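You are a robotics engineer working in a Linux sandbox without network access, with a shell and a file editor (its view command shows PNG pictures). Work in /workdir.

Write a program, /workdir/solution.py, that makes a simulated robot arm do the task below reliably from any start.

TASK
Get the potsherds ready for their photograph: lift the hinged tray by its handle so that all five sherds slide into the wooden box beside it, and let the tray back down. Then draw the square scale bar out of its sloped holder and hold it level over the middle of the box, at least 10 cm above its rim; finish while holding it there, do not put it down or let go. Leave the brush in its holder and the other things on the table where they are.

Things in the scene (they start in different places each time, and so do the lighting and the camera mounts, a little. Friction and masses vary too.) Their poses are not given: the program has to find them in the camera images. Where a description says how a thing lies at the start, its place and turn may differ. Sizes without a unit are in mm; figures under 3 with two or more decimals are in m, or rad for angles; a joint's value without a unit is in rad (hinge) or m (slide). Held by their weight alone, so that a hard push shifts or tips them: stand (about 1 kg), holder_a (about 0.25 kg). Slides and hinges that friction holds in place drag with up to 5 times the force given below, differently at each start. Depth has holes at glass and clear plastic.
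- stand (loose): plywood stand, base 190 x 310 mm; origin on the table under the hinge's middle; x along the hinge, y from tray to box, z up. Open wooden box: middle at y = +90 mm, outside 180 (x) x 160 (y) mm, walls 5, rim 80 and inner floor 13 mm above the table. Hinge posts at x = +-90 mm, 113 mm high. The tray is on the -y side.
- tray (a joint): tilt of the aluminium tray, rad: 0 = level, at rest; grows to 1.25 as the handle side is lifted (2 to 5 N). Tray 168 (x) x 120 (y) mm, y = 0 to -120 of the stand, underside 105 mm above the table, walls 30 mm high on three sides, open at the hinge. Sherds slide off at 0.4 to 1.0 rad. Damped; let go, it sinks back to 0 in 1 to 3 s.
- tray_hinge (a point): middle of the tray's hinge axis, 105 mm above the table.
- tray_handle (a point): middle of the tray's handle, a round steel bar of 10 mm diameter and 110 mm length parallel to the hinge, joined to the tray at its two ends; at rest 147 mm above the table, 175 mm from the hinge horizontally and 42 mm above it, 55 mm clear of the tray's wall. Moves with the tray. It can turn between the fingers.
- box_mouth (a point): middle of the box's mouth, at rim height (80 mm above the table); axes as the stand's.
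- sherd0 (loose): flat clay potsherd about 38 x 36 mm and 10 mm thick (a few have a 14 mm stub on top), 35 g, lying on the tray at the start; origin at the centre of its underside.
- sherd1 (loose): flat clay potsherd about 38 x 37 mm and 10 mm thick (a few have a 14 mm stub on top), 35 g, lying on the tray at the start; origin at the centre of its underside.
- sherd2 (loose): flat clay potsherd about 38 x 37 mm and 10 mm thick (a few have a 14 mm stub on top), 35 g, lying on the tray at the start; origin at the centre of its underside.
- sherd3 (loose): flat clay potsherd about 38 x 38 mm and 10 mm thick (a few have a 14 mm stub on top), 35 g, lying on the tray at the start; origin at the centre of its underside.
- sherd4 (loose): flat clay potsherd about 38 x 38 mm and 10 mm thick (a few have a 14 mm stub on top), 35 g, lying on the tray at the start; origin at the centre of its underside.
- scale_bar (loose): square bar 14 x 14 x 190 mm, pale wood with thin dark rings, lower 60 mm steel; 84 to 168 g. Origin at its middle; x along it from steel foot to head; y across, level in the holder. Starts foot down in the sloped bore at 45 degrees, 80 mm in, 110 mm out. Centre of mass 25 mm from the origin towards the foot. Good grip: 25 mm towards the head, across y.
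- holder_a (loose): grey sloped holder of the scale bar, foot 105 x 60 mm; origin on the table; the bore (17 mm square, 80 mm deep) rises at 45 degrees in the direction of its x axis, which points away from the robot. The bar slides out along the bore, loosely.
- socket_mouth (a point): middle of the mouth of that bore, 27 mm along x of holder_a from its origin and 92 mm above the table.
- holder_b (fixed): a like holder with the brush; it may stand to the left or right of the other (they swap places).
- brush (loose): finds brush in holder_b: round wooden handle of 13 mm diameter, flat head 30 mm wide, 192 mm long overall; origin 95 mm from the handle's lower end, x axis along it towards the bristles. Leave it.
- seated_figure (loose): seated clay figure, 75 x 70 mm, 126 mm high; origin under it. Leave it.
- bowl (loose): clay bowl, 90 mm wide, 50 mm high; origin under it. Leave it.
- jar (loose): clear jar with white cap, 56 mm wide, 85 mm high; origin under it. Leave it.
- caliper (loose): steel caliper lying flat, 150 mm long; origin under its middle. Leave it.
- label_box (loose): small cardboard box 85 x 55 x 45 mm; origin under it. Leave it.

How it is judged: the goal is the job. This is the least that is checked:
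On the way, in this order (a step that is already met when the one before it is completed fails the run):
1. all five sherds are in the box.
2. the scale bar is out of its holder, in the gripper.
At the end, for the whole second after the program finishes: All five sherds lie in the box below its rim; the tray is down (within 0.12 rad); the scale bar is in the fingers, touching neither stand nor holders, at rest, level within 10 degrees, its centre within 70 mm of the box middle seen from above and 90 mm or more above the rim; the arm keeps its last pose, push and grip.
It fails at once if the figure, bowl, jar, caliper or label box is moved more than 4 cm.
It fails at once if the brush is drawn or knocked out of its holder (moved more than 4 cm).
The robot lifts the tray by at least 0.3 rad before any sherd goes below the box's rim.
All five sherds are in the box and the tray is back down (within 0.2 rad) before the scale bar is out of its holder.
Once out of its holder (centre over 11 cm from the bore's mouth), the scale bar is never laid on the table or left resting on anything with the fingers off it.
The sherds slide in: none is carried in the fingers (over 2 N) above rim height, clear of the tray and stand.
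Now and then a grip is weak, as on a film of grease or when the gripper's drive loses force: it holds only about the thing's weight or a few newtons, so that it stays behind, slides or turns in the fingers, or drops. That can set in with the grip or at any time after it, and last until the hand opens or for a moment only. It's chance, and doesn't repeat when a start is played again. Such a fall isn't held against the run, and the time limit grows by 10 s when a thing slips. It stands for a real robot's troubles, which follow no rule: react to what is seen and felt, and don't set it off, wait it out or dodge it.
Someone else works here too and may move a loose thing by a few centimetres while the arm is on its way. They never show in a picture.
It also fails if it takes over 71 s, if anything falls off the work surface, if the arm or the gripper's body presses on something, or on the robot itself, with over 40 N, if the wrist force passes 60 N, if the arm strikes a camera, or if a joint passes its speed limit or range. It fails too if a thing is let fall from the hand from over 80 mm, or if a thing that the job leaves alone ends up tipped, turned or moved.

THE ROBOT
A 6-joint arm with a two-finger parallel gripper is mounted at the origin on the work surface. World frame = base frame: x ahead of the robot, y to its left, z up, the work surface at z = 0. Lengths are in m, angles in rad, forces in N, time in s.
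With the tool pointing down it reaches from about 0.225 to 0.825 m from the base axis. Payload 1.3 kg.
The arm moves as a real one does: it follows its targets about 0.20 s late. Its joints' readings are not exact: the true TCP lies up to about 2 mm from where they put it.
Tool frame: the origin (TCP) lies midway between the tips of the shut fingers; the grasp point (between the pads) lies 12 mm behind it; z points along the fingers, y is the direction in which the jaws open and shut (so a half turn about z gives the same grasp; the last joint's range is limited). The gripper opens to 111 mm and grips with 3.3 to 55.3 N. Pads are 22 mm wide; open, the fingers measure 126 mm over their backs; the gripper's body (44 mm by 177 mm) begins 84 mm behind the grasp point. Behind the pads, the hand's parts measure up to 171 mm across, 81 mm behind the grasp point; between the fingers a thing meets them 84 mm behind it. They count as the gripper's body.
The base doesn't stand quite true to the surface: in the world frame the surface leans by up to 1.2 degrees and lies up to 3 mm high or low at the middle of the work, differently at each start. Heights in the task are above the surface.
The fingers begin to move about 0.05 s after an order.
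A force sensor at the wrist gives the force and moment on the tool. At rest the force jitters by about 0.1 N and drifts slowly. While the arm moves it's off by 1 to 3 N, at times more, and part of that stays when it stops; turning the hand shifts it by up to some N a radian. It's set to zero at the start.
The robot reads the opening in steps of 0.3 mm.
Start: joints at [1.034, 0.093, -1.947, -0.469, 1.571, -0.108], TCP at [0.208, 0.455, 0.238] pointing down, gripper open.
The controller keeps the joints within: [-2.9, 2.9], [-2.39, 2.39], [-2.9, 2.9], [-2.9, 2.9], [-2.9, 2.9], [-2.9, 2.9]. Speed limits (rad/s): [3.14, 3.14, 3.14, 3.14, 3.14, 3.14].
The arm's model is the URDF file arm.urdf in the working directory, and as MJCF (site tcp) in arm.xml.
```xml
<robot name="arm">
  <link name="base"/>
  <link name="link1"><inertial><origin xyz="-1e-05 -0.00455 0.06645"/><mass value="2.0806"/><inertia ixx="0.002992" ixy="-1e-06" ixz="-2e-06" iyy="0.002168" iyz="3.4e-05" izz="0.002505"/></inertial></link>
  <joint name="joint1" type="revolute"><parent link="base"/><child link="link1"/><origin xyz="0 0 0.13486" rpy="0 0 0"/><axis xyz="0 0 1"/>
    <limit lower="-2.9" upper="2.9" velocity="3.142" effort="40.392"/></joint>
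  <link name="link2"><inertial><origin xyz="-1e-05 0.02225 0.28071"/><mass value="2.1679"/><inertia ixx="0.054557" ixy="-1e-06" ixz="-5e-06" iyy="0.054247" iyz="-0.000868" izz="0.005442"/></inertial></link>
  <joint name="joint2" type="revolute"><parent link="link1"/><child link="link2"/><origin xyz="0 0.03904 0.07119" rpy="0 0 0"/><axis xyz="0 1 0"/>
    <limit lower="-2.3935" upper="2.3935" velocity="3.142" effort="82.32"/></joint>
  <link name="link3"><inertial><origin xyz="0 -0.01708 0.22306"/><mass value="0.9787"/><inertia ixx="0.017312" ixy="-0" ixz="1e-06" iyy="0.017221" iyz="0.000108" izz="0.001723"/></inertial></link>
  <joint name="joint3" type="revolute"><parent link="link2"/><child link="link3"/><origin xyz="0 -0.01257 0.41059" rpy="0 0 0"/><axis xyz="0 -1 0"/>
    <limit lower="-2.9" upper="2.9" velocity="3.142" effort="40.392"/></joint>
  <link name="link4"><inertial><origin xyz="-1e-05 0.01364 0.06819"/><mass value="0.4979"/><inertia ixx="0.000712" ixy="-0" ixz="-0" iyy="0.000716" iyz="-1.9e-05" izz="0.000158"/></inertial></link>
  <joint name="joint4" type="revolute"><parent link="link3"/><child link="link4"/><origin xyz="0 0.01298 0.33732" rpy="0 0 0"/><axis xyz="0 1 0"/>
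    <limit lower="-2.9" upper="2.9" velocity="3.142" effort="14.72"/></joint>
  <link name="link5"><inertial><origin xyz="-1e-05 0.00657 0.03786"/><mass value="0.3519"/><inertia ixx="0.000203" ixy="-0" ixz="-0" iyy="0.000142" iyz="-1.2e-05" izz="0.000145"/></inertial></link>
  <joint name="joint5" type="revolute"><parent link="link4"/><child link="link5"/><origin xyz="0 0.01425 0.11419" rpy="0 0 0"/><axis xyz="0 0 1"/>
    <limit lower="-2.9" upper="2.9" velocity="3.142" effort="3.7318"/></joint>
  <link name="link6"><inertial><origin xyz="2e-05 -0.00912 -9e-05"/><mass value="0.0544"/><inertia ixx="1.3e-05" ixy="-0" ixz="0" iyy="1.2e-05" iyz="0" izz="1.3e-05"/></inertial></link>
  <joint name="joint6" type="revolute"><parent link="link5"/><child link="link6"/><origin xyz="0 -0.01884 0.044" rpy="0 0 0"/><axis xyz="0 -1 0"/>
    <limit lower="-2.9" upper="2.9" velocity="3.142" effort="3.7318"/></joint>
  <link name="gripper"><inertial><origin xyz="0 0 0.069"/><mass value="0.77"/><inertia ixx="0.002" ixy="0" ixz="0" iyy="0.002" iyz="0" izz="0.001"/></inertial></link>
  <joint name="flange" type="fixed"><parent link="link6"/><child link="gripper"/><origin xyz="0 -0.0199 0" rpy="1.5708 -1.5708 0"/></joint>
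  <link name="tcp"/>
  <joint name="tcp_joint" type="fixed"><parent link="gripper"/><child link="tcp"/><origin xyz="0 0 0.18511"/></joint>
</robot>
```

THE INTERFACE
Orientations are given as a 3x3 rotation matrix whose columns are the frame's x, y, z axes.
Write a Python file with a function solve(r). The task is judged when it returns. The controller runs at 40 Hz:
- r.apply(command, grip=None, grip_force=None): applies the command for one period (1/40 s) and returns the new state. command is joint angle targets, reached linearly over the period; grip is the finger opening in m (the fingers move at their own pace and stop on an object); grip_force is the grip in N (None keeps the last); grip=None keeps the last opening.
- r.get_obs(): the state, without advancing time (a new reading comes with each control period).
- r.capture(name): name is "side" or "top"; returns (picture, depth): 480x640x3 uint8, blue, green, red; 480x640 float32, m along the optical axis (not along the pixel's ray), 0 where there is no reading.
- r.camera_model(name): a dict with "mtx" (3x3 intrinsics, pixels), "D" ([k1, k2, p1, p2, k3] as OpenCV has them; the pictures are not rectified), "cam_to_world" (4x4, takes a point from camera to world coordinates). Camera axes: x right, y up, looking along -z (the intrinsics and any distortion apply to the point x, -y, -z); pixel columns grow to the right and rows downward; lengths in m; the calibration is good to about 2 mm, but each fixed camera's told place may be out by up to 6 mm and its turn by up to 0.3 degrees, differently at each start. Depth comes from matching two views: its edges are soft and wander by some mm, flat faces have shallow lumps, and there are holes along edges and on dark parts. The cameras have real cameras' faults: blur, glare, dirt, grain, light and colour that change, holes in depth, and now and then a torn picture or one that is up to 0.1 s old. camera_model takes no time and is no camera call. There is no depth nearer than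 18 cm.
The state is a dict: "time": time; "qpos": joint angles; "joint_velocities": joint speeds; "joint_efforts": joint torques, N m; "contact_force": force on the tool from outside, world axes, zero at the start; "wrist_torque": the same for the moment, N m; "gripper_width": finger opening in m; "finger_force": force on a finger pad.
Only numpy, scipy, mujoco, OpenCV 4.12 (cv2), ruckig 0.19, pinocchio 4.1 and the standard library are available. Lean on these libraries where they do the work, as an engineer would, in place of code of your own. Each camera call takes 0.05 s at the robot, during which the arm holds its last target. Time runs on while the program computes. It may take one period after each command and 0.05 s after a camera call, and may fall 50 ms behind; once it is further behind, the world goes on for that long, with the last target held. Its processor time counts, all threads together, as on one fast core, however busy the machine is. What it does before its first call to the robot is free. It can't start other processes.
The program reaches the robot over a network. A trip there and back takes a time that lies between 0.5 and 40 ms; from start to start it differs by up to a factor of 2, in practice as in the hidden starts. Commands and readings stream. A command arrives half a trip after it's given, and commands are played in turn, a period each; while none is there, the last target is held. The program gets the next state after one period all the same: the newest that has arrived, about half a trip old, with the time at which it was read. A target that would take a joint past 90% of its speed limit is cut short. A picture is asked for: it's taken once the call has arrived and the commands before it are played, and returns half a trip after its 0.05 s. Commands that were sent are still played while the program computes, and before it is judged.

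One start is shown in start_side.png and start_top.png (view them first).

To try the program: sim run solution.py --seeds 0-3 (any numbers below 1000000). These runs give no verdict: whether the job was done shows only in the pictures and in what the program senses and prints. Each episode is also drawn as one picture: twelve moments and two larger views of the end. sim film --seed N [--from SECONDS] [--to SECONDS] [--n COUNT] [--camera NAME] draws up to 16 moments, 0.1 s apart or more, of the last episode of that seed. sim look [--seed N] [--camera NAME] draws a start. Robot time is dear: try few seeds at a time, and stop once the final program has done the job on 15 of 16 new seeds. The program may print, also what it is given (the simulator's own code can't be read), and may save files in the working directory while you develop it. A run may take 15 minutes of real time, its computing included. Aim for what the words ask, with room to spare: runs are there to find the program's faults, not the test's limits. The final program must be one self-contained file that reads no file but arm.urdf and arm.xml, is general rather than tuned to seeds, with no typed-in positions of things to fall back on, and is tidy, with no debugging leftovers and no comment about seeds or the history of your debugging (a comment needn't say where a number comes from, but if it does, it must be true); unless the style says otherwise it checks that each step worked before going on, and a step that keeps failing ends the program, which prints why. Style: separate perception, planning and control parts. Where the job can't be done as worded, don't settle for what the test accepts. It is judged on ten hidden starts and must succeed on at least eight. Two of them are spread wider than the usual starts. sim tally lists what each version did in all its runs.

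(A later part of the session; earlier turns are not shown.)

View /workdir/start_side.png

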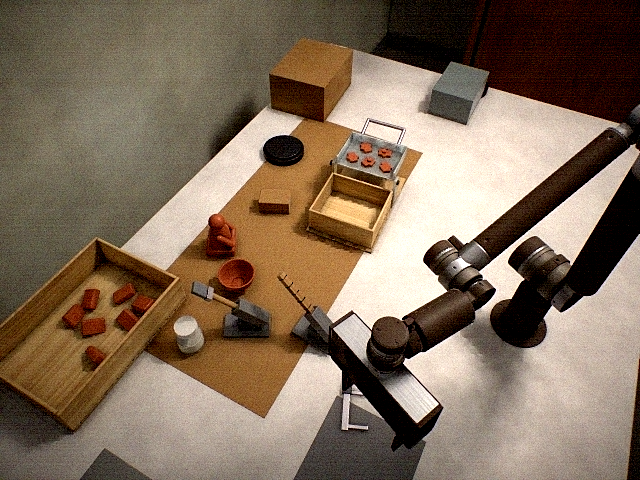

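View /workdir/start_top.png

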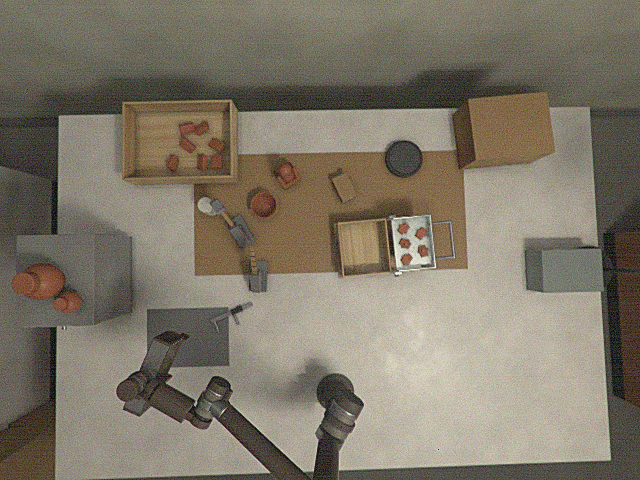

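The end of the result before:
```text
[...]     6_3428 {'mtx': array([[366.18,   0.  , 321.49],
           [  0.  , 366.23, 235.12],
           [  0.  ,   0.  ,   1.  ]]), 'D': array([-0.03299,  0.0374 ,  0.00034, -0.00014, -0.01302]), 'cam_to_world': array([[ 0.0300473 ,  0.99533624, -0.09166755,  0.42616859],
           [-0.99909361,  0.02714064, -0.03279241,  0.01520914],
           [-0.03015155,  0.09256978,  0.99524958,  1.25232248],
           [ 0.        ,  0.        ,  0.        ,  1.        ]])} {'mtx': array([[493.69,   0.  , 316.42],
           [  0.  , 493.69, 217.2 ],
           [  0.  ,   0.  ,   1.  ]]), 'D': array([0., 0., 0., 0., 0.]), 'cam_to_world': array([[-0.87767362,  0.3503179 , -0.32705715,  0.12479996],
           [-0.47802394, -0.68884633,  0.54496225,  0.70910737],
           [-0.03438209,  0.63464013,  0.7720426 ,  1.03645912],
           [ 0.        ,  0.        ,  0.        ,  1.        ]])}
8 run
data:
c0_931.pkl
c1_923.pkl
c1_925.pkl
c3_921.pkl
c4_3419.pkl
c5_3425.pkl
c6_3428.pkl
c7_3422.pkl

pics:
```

```bash
cd /workdir; cd data; mv c3_921.pkl s0.pkl; mv c1_923.pkl s1.pkl; mv c1_925.pkl s2.pkl; mv c0_931.pkl s3.pkl; mv c4_3419.pkl s4.pkl; mv c7_3422.pkl s5.pkl; mv c5_3425.pkl s6.pkl; mv c6_3428.pkl s7.pkl; cd ..
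cat > v1.py <<'E'
import pickle,numpy as np,cv2
T=[];S=[]
for s in range(8):
    d=pickle.load(open(f'data/s{s}.pkl','rb'))
    T.append(cv2.resize(d['top'][0][0][110:350,150:510],None,fx=2,fy=2,interpolation=cv2.INTER_CUBIC)); S.append(d['side'][0][0])
cv2.imwrite('t.png',np.vstack([np.hstack(T[i:i+2]) for i in range(0,8,2)]))
cv2.imwrite('s.png',np.vstack([np.hstack(S[i:i+2]) for i in range(0,8,2)]))
E
python v1.py
```

View /workdir/t.png

View /workdir/s.png

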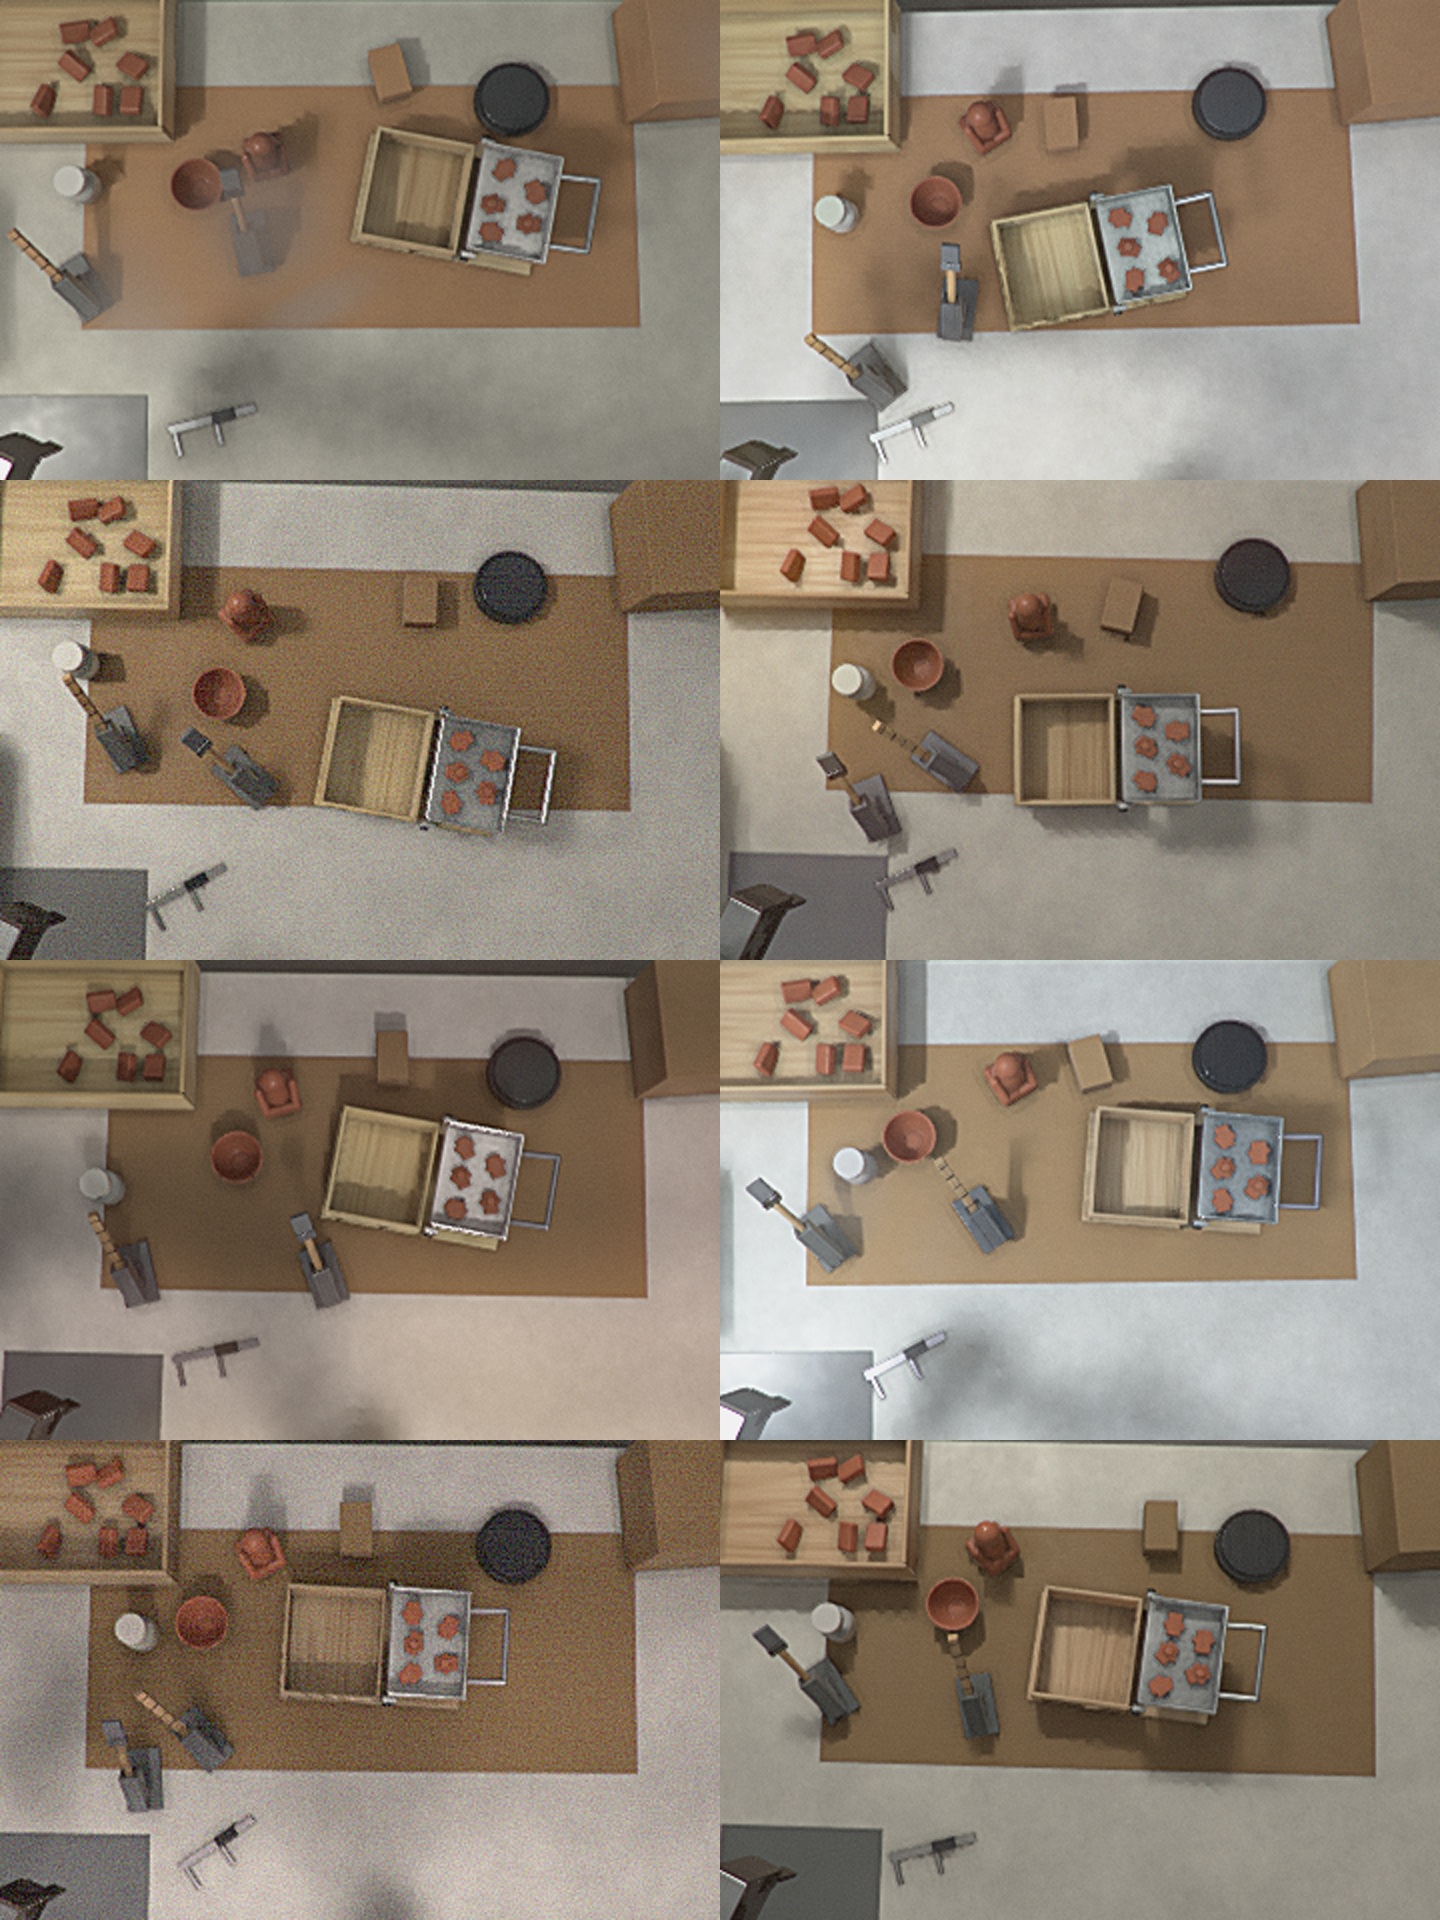

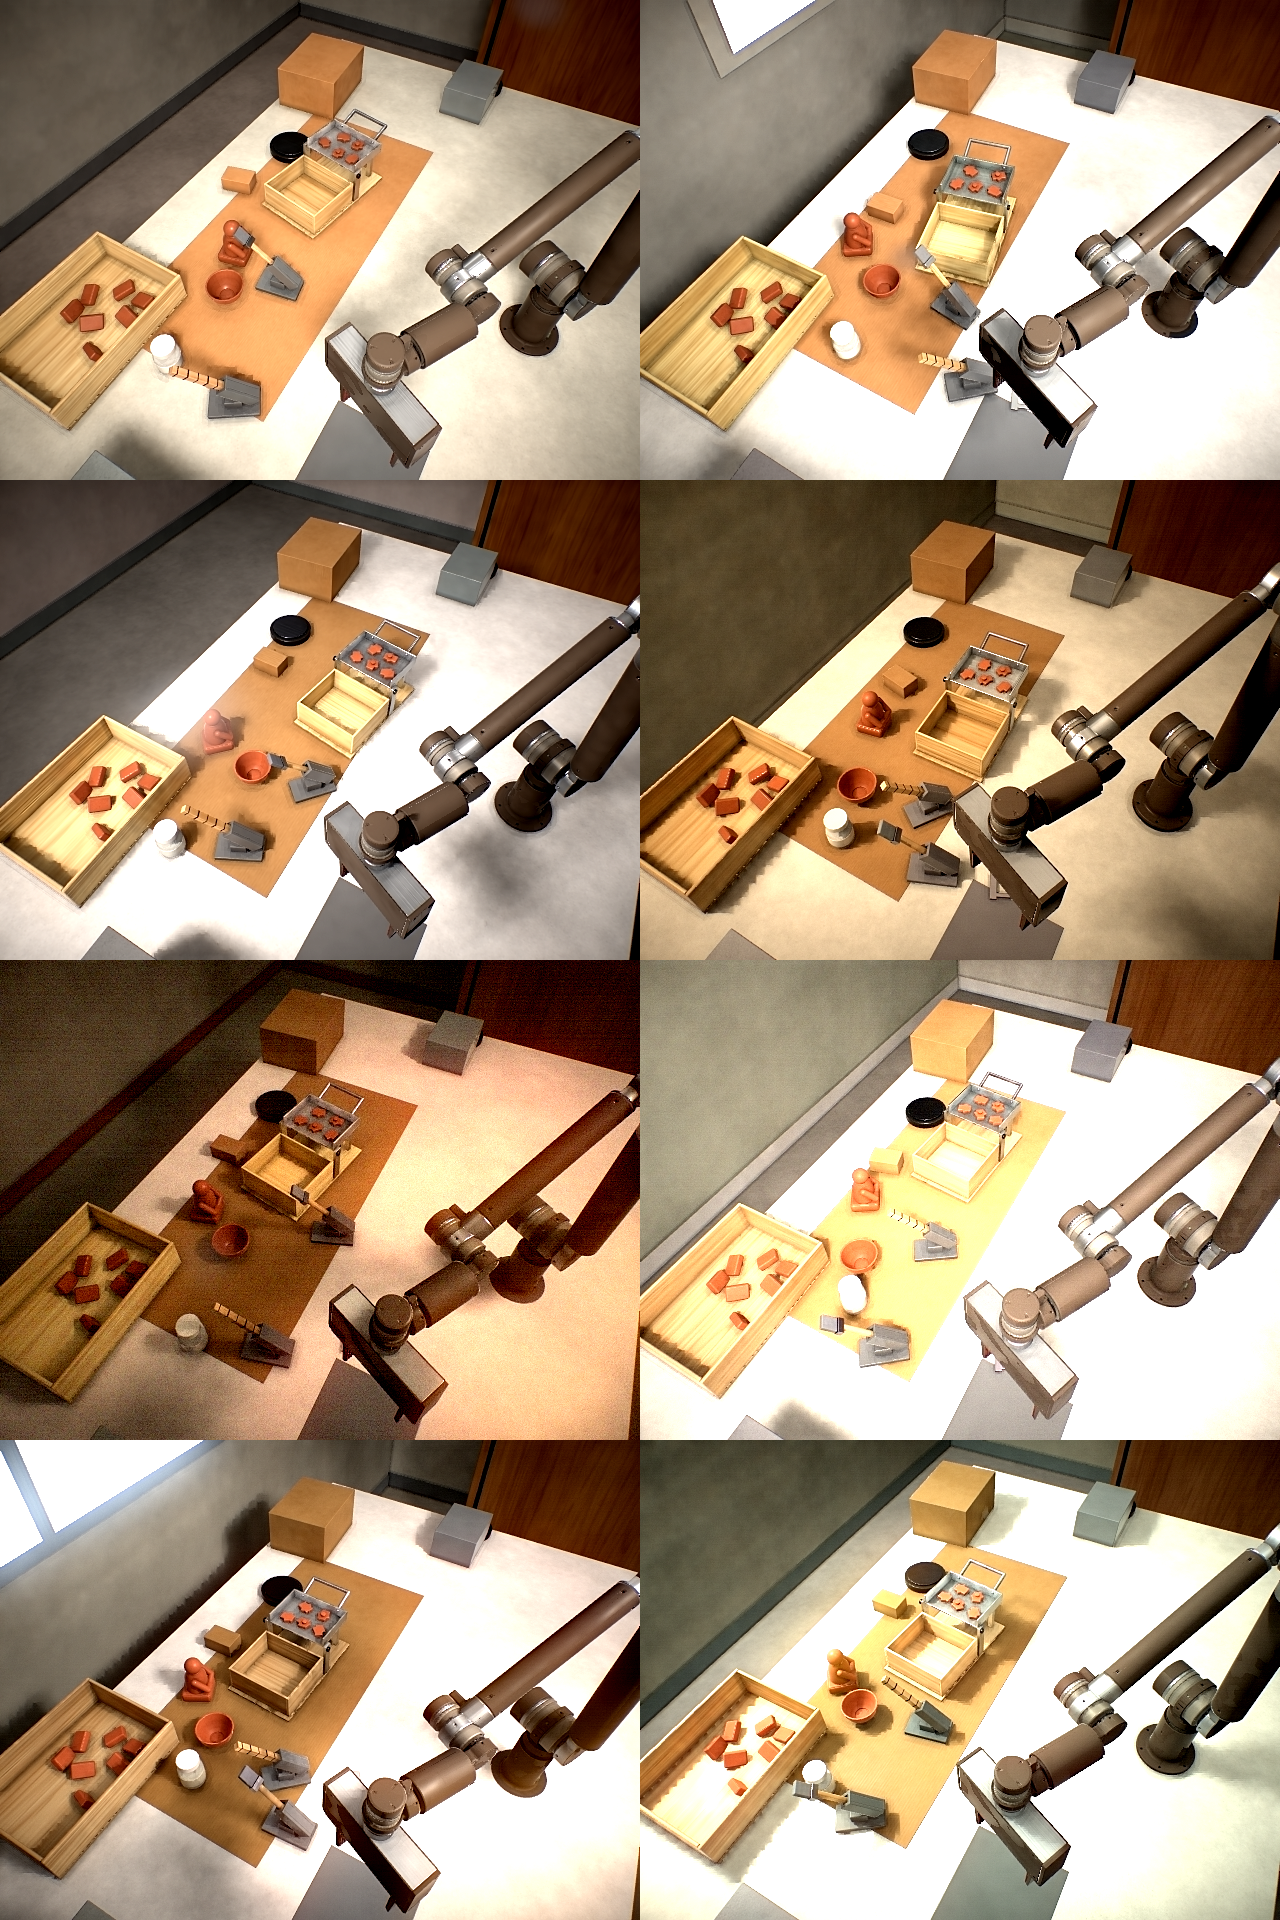

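```bash
cd /workdir; cat > v2.py <<'E'
import pickle,numpy as np,cv2,sys
def cloud(dep,m):
    v,u=np.mgrid[:480,:640]
    p=cv2.undistortPoints(np.stack([u,v],-1).reshape(-1,1,2).astype(np.float32),m['mtx'],m['D']).reshape(480,640,2)
    c=np.stack([p[...,0]*dep,-p[...,1]*dep,-dep],-1)
    T=m['cam_to_world']; return c@T[:3,:3].T+T[:3,3]
def plane(P,ok):
    s=ok&(abs(P[...,2])<.03)&(P[...,0]>.1)&(P[...,0]<.8)&(abs(P[...,1])<.6)
    p=P[s]; w=np.ones(len(p),bool)
    for t in (.02,.01,.005,.004,.004):
        c=np.linalg.lstsq(np.c_[p[w,:2],np.ones(w.sum())],p[w,2],rcond=None)[0]
        e=p[:,2]-p[:,:2]@c[:2]-c[2]; w=abs(e)<t
    return c,e[w].std()
if __name__=='__main__':
  rows=[]
  for s in range(8):
    d=pickle.load(open(f'data/s{s}.pkl','rb'))
    row=[]
    for n in ('top','side'):
        D=np.array([x[1] for x in d[n]]); Dm=np.where(D>0,D,np.nan)
        dep=np.nan_to_num(np.nanmedian(Dm,0))
        for dd in (D[0],dep):
            P=cloud(dd,d[n+'_m']); c,sd=plane(P,dd>0); 
            h=P[...,2]-P[...,:2]@c[:2]-c[2]
            im=cv2.applyColorMap(np.clip((h+.01)/.2*255,0,255).astype(np.uint8),cv2.COLORMAP_TURBO); im[dd==0]=0
            im=im[130:330,140:480] if n=='top' else im[100:440,120:460]
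            row.append(cv2.resize(im,None,fx=2.5,fy=2.5,interpolation=cv2.INTER_NEAREST))
        print(s,n,c.round(4),sd.round(4),'temporal',np.nanmedian(np.nanstd(Dm[:,150:300,200:400],0)), 'z at mid',c@[.45,0,1])
    cv2.imwrite(f'd{s}.png',np.vstack([np.hstack(row[:2]),np.hstack(row[2:])]))
E
python v2.py 2>/dev/null
```

View /workdir/d0.png

View /workdir/d4.png

```text
0 top [0.0004 0.013  0.004 ] 0.0016 temporal 0.0023134951 z at mid 0.00421112014643169
0 side [-0.0044  0.0137 -0.0017] 0.0016 temporal 0.0028668637 z at mid -0.003621301980638938
1 top [-0.0166  0.0044  0.0054] 0.0016 temporal 0.0023969365 z at mid -0.0021094812230799407
1 side [-0.0177 -0.0017  0.0063] 0.0017 temporal 0.0029532013 z at mid -0.0016372340142985766
2 top [ 0.0075  0.0145 -0.0011] 0.0016 temporal 0.0023913365 z at mid 0.002295734614830859
2 side [ 0.0089  0.0158 -0.0032] 0.0017 temporal 0.0030736395 z at mid 0.0008083730542243657
3 top [ 0.0205  0.0031 -0.0103] 0.0016 temporal 0.0023954038 z at mid -0.0010726260363449983
3 side [ 0.0213  0.0006 -0.0142] 0.0016 temporal 0.0029642829 z at mid -0.00458196484155696
4 top [-0.0121 -0.0032  0.0065] 0.0016 temporal 0.0024360395 z at mid 0.0010350216518282152
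4 side [-0.0122 -0.0008  0.0045] 0.0016 temporal 0.0029117404 z at mid -0.0010060957106153142
5 top [ 0.0009  0.0183 -0.0018] 0.0016 temporal 0.002343501 z at mid -0.001431328893554846
5 side [ 0.0025  0.0192 -0.0021] 0.0017 temporal 0.0029859454 z at mid -0.0009459621563148344
6 top [-0.0123 -0.001   0.0096] 0.0016 temporal 0.0023786102 z at mid 0.004053394651438514
6 side [-0.0105  0.0024  0.0166] 0.0016 temporal 0.0028880914 z at mid 0.011882600918022953
7 top [ 0.0144  0.0156 -0.0051] 0.0016 temporal 0.002324367 z at mid 0.0013941703941249082
7 side [ 0.0099  0.0163 -0.    ] 0.0016 temporal 0.0028400016 z at mid 0.004474808383340373
```

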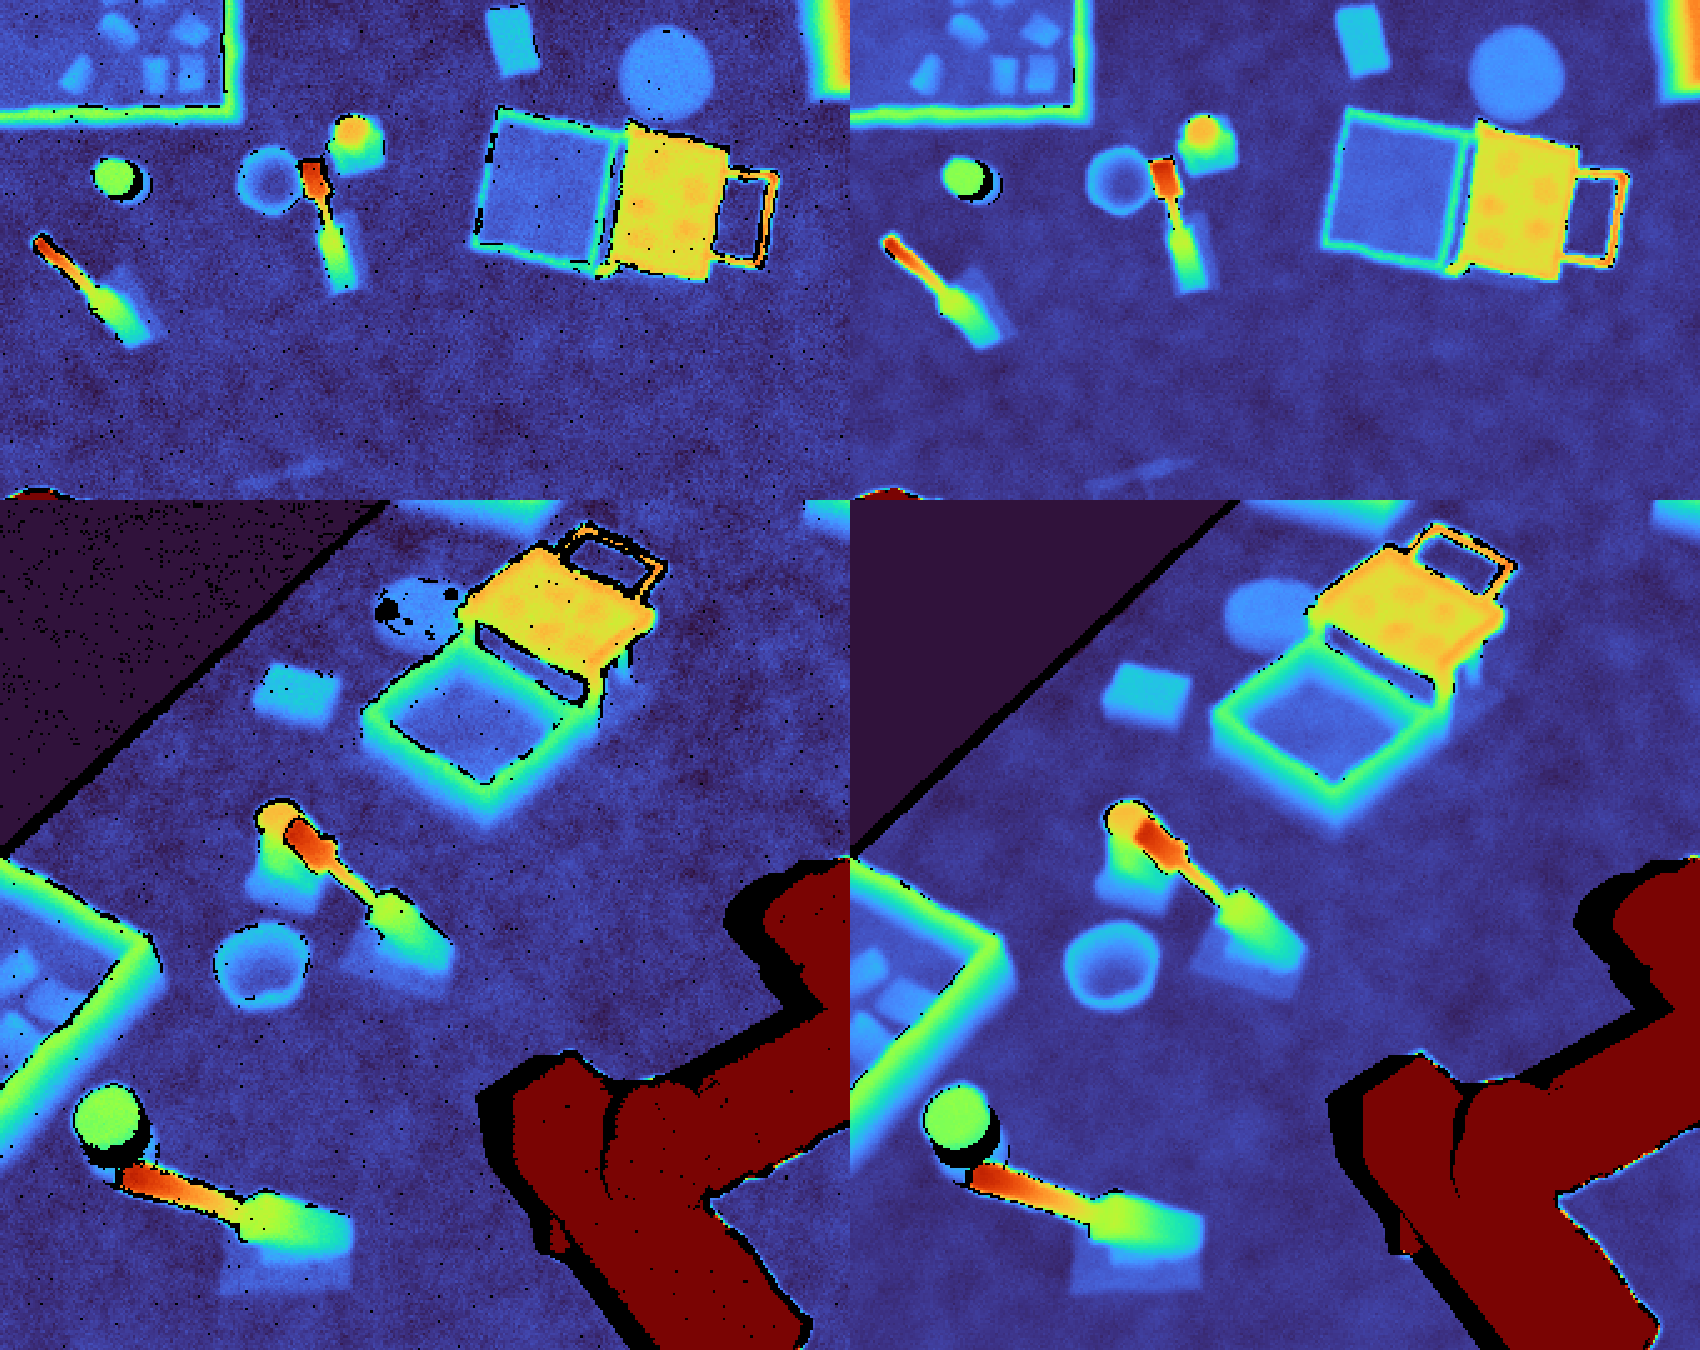

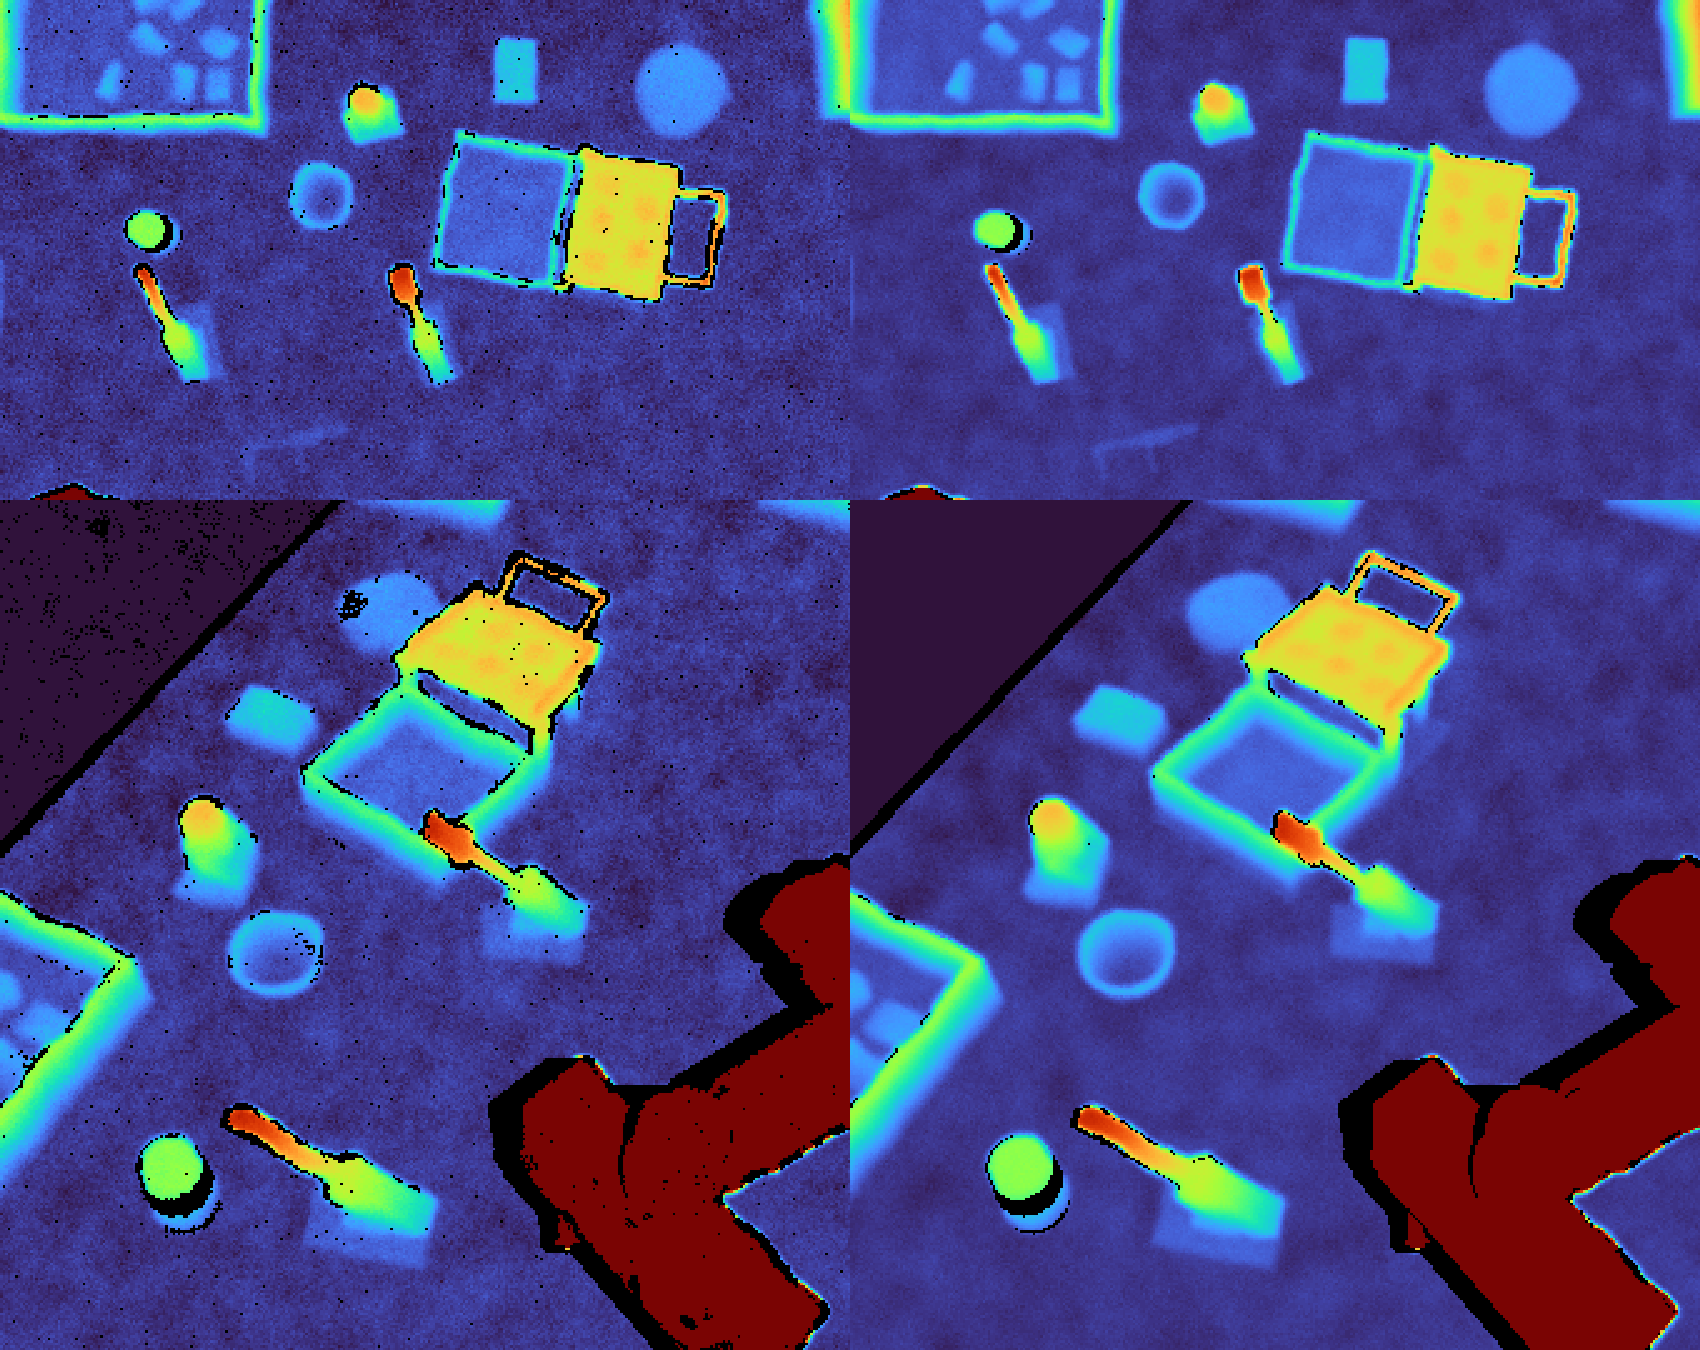

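```bash
cd /workdir; cat > exp1.py <<'E'
import numpy as np, pickle, os, mujoco
from scipy.spatial.transform import Rotation as Rot
m=mujoco.MjModel.from_xml_path('arm.xml'); d=mujoco.MjData(m)
def fk(q):
    d.qpos[:]=q; mujoco.mj_kinematics(m,d); mujoco.mj_comPos(m,d)
    return d.site_xpos[0].copy(), d.site_xmat[0].reshape(3,3).copy()
def ik(p,R,q):
    q=q.copy(); J=np.zeros((6,6))
    for _ in range(100):
        a,B=fk(q); e=np.r_[p-a,Rot.from_matrix(R@B.T).as_rotvec()]
        if abs(e).max()<1e-6: break
        mujoco.mj_jacSite(m,d,J[:3],J[3:],0); s=np.linalg.solve(J.T@J+1e-5*np.eye(6),J.T@e); q+=s*min(1,.3/abs(s).max())
    return q
def down(yaw):
    x=np.array([np.cos(yaw),np.sin(yaw),0]); z=np.array([0,0,-1.]); return np.c_[x,np.cross(z,x),z]
def solve(r):
    q=r.get_obs()['qpos'].copy(); log=[]; caps=[]
    print(fk(q))
    def step(c,**k):
        o=r.apply(c,**k); log.append((c.copy(),o))
    def go(q1,T,**k):
        nonlocal q
        n=int(T*40)
        for i in range(1,n+1):
            s=i/n; s=s**3*(10-15*s+6*s*s); step(q+(q1-q)*s,**k)
        q=q1
    def cap():
        caps.append(dict(obs=r.get_obs(),**{n:[r.capture(n) for _ in range(4)] for n in('top','side')}))
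    go(q,1.0)
    sg=np.sign(fk(q)[1][0,0])
    def R(y): return down(y if sg>0 else y+np.pi)
    go(ik(np.array([.35,.3,.28]),R(.6),q),1.5); go(q,1.0); cap()
    go(q,1,grip=.05); cap()
    go(ik(np.array([.45,-.3,.28]),R(0),q),2.5); go(q,1.0); cap()
    for dy in (.003,-.003,.001,.001):
        go(ik(fk(q)[0]+[0,dy,0],R(0),q),.2); go(q,.6)
    go(q,1,grip=0.,grip_force=30); cap()
    go(ik(np.array([.35,-.3,.06]),R(0),q),2.5) if False else None
    pickle.dump(dict(log=log,caps=caps,top_m=r.camera_model('top'),side_m=r.camera_model('side')),open('data/e%d.pkl'%os.getpid(),'wb'))
    print(os.getpid())
E
sim run exp1.py --seeds 0-1; ls pics
```

```text
seed 0: stopped at 13.86 s: the program stopped with an error, or used up its computing time (13.86 s)
  peaks (forces smoothed over 0.04 s; joint_speed as a share of its limit): {'wrist_N': 1.89, 'joint_speed': 0.3}
  printed:
    Traceback (most recent call last):
      File "/workdir/exp1.py", line 39, in solve
        pickle.dump(dict(log=log,caps=caps,top_m=r.camera_model('top'),side_m=r.camera_model('side')),open('data/e%d.pkl'%os.getpid(),'wb'))
        ~~~~~~~~~~~^^^^^^^^^^^^^^^^^^^^^^^^^^^^^^^^^^^^^^^^^^^^^^^^^^^^^^^^^^^^^^^^^^^^^^^^^^^^^^^^^^^^^^^^^^^^^^^^^^^^^^^^^^^^^^^^^^^^^^^^^
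    OSError: [Errno 27] File too large
    (array([0.20386018, 0.45186585, 0.22846013]), array([[ 0.4138661 ,  0.91015792, -0.01809434],
           [ 0.90994252, -0.41419033, -0.02123622],
           [-0.02682282, -0.00767586, -0.99961073]]))
seed 1: stopped at 13.84 s: the program stopped with an error, or used up its computing time (13.84 s)
  peaks (forces smoothed over 0.04 s; joint_speed as a share of its limit): {'wrist_N': 1.64, 'joint_speed': 0.3}
  printed:
    Traceback (most recent call last):
      File "/workdir/exp1.py", line 39, in solve
        pickle.dump(dict(log=log,caps=caps,top_m=r.camera_model('top'),side_m=r.camera_model('side')),open('data/e%d.pkl'%os.getpid(),'wb'))
        ~~~~~~~~~~~^^^^^^^^^^^^^^^^^^^^^^^^^^^^^^^^^^^^^^^^^^^^^^^^^^^^^^^^^^^^^^^^^^^^^^^^^^^^^^^^^^^^^^^^^^^^^^^^^^^^^^^^^^^^^^^^^^^^^^^^^
    OSError: [Errno 27] File too large
    (array([0.20442227, 0.4512064 , 0.23381498]), array([[ 0.41583432,  0.90934359, -0.0132682 ],
           [ 0.90929978, -0.41598232, -0.01151592],
           [-0.01599127, -0.00727606, -0.99984566]]))
seed 0 drawn, picture: /workdir/pics/film_10_0.png
seed 1 drawn, picture: /workdir/pics/film_10_1.png
2 run
film_10_0.png
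film_10_1.png
```

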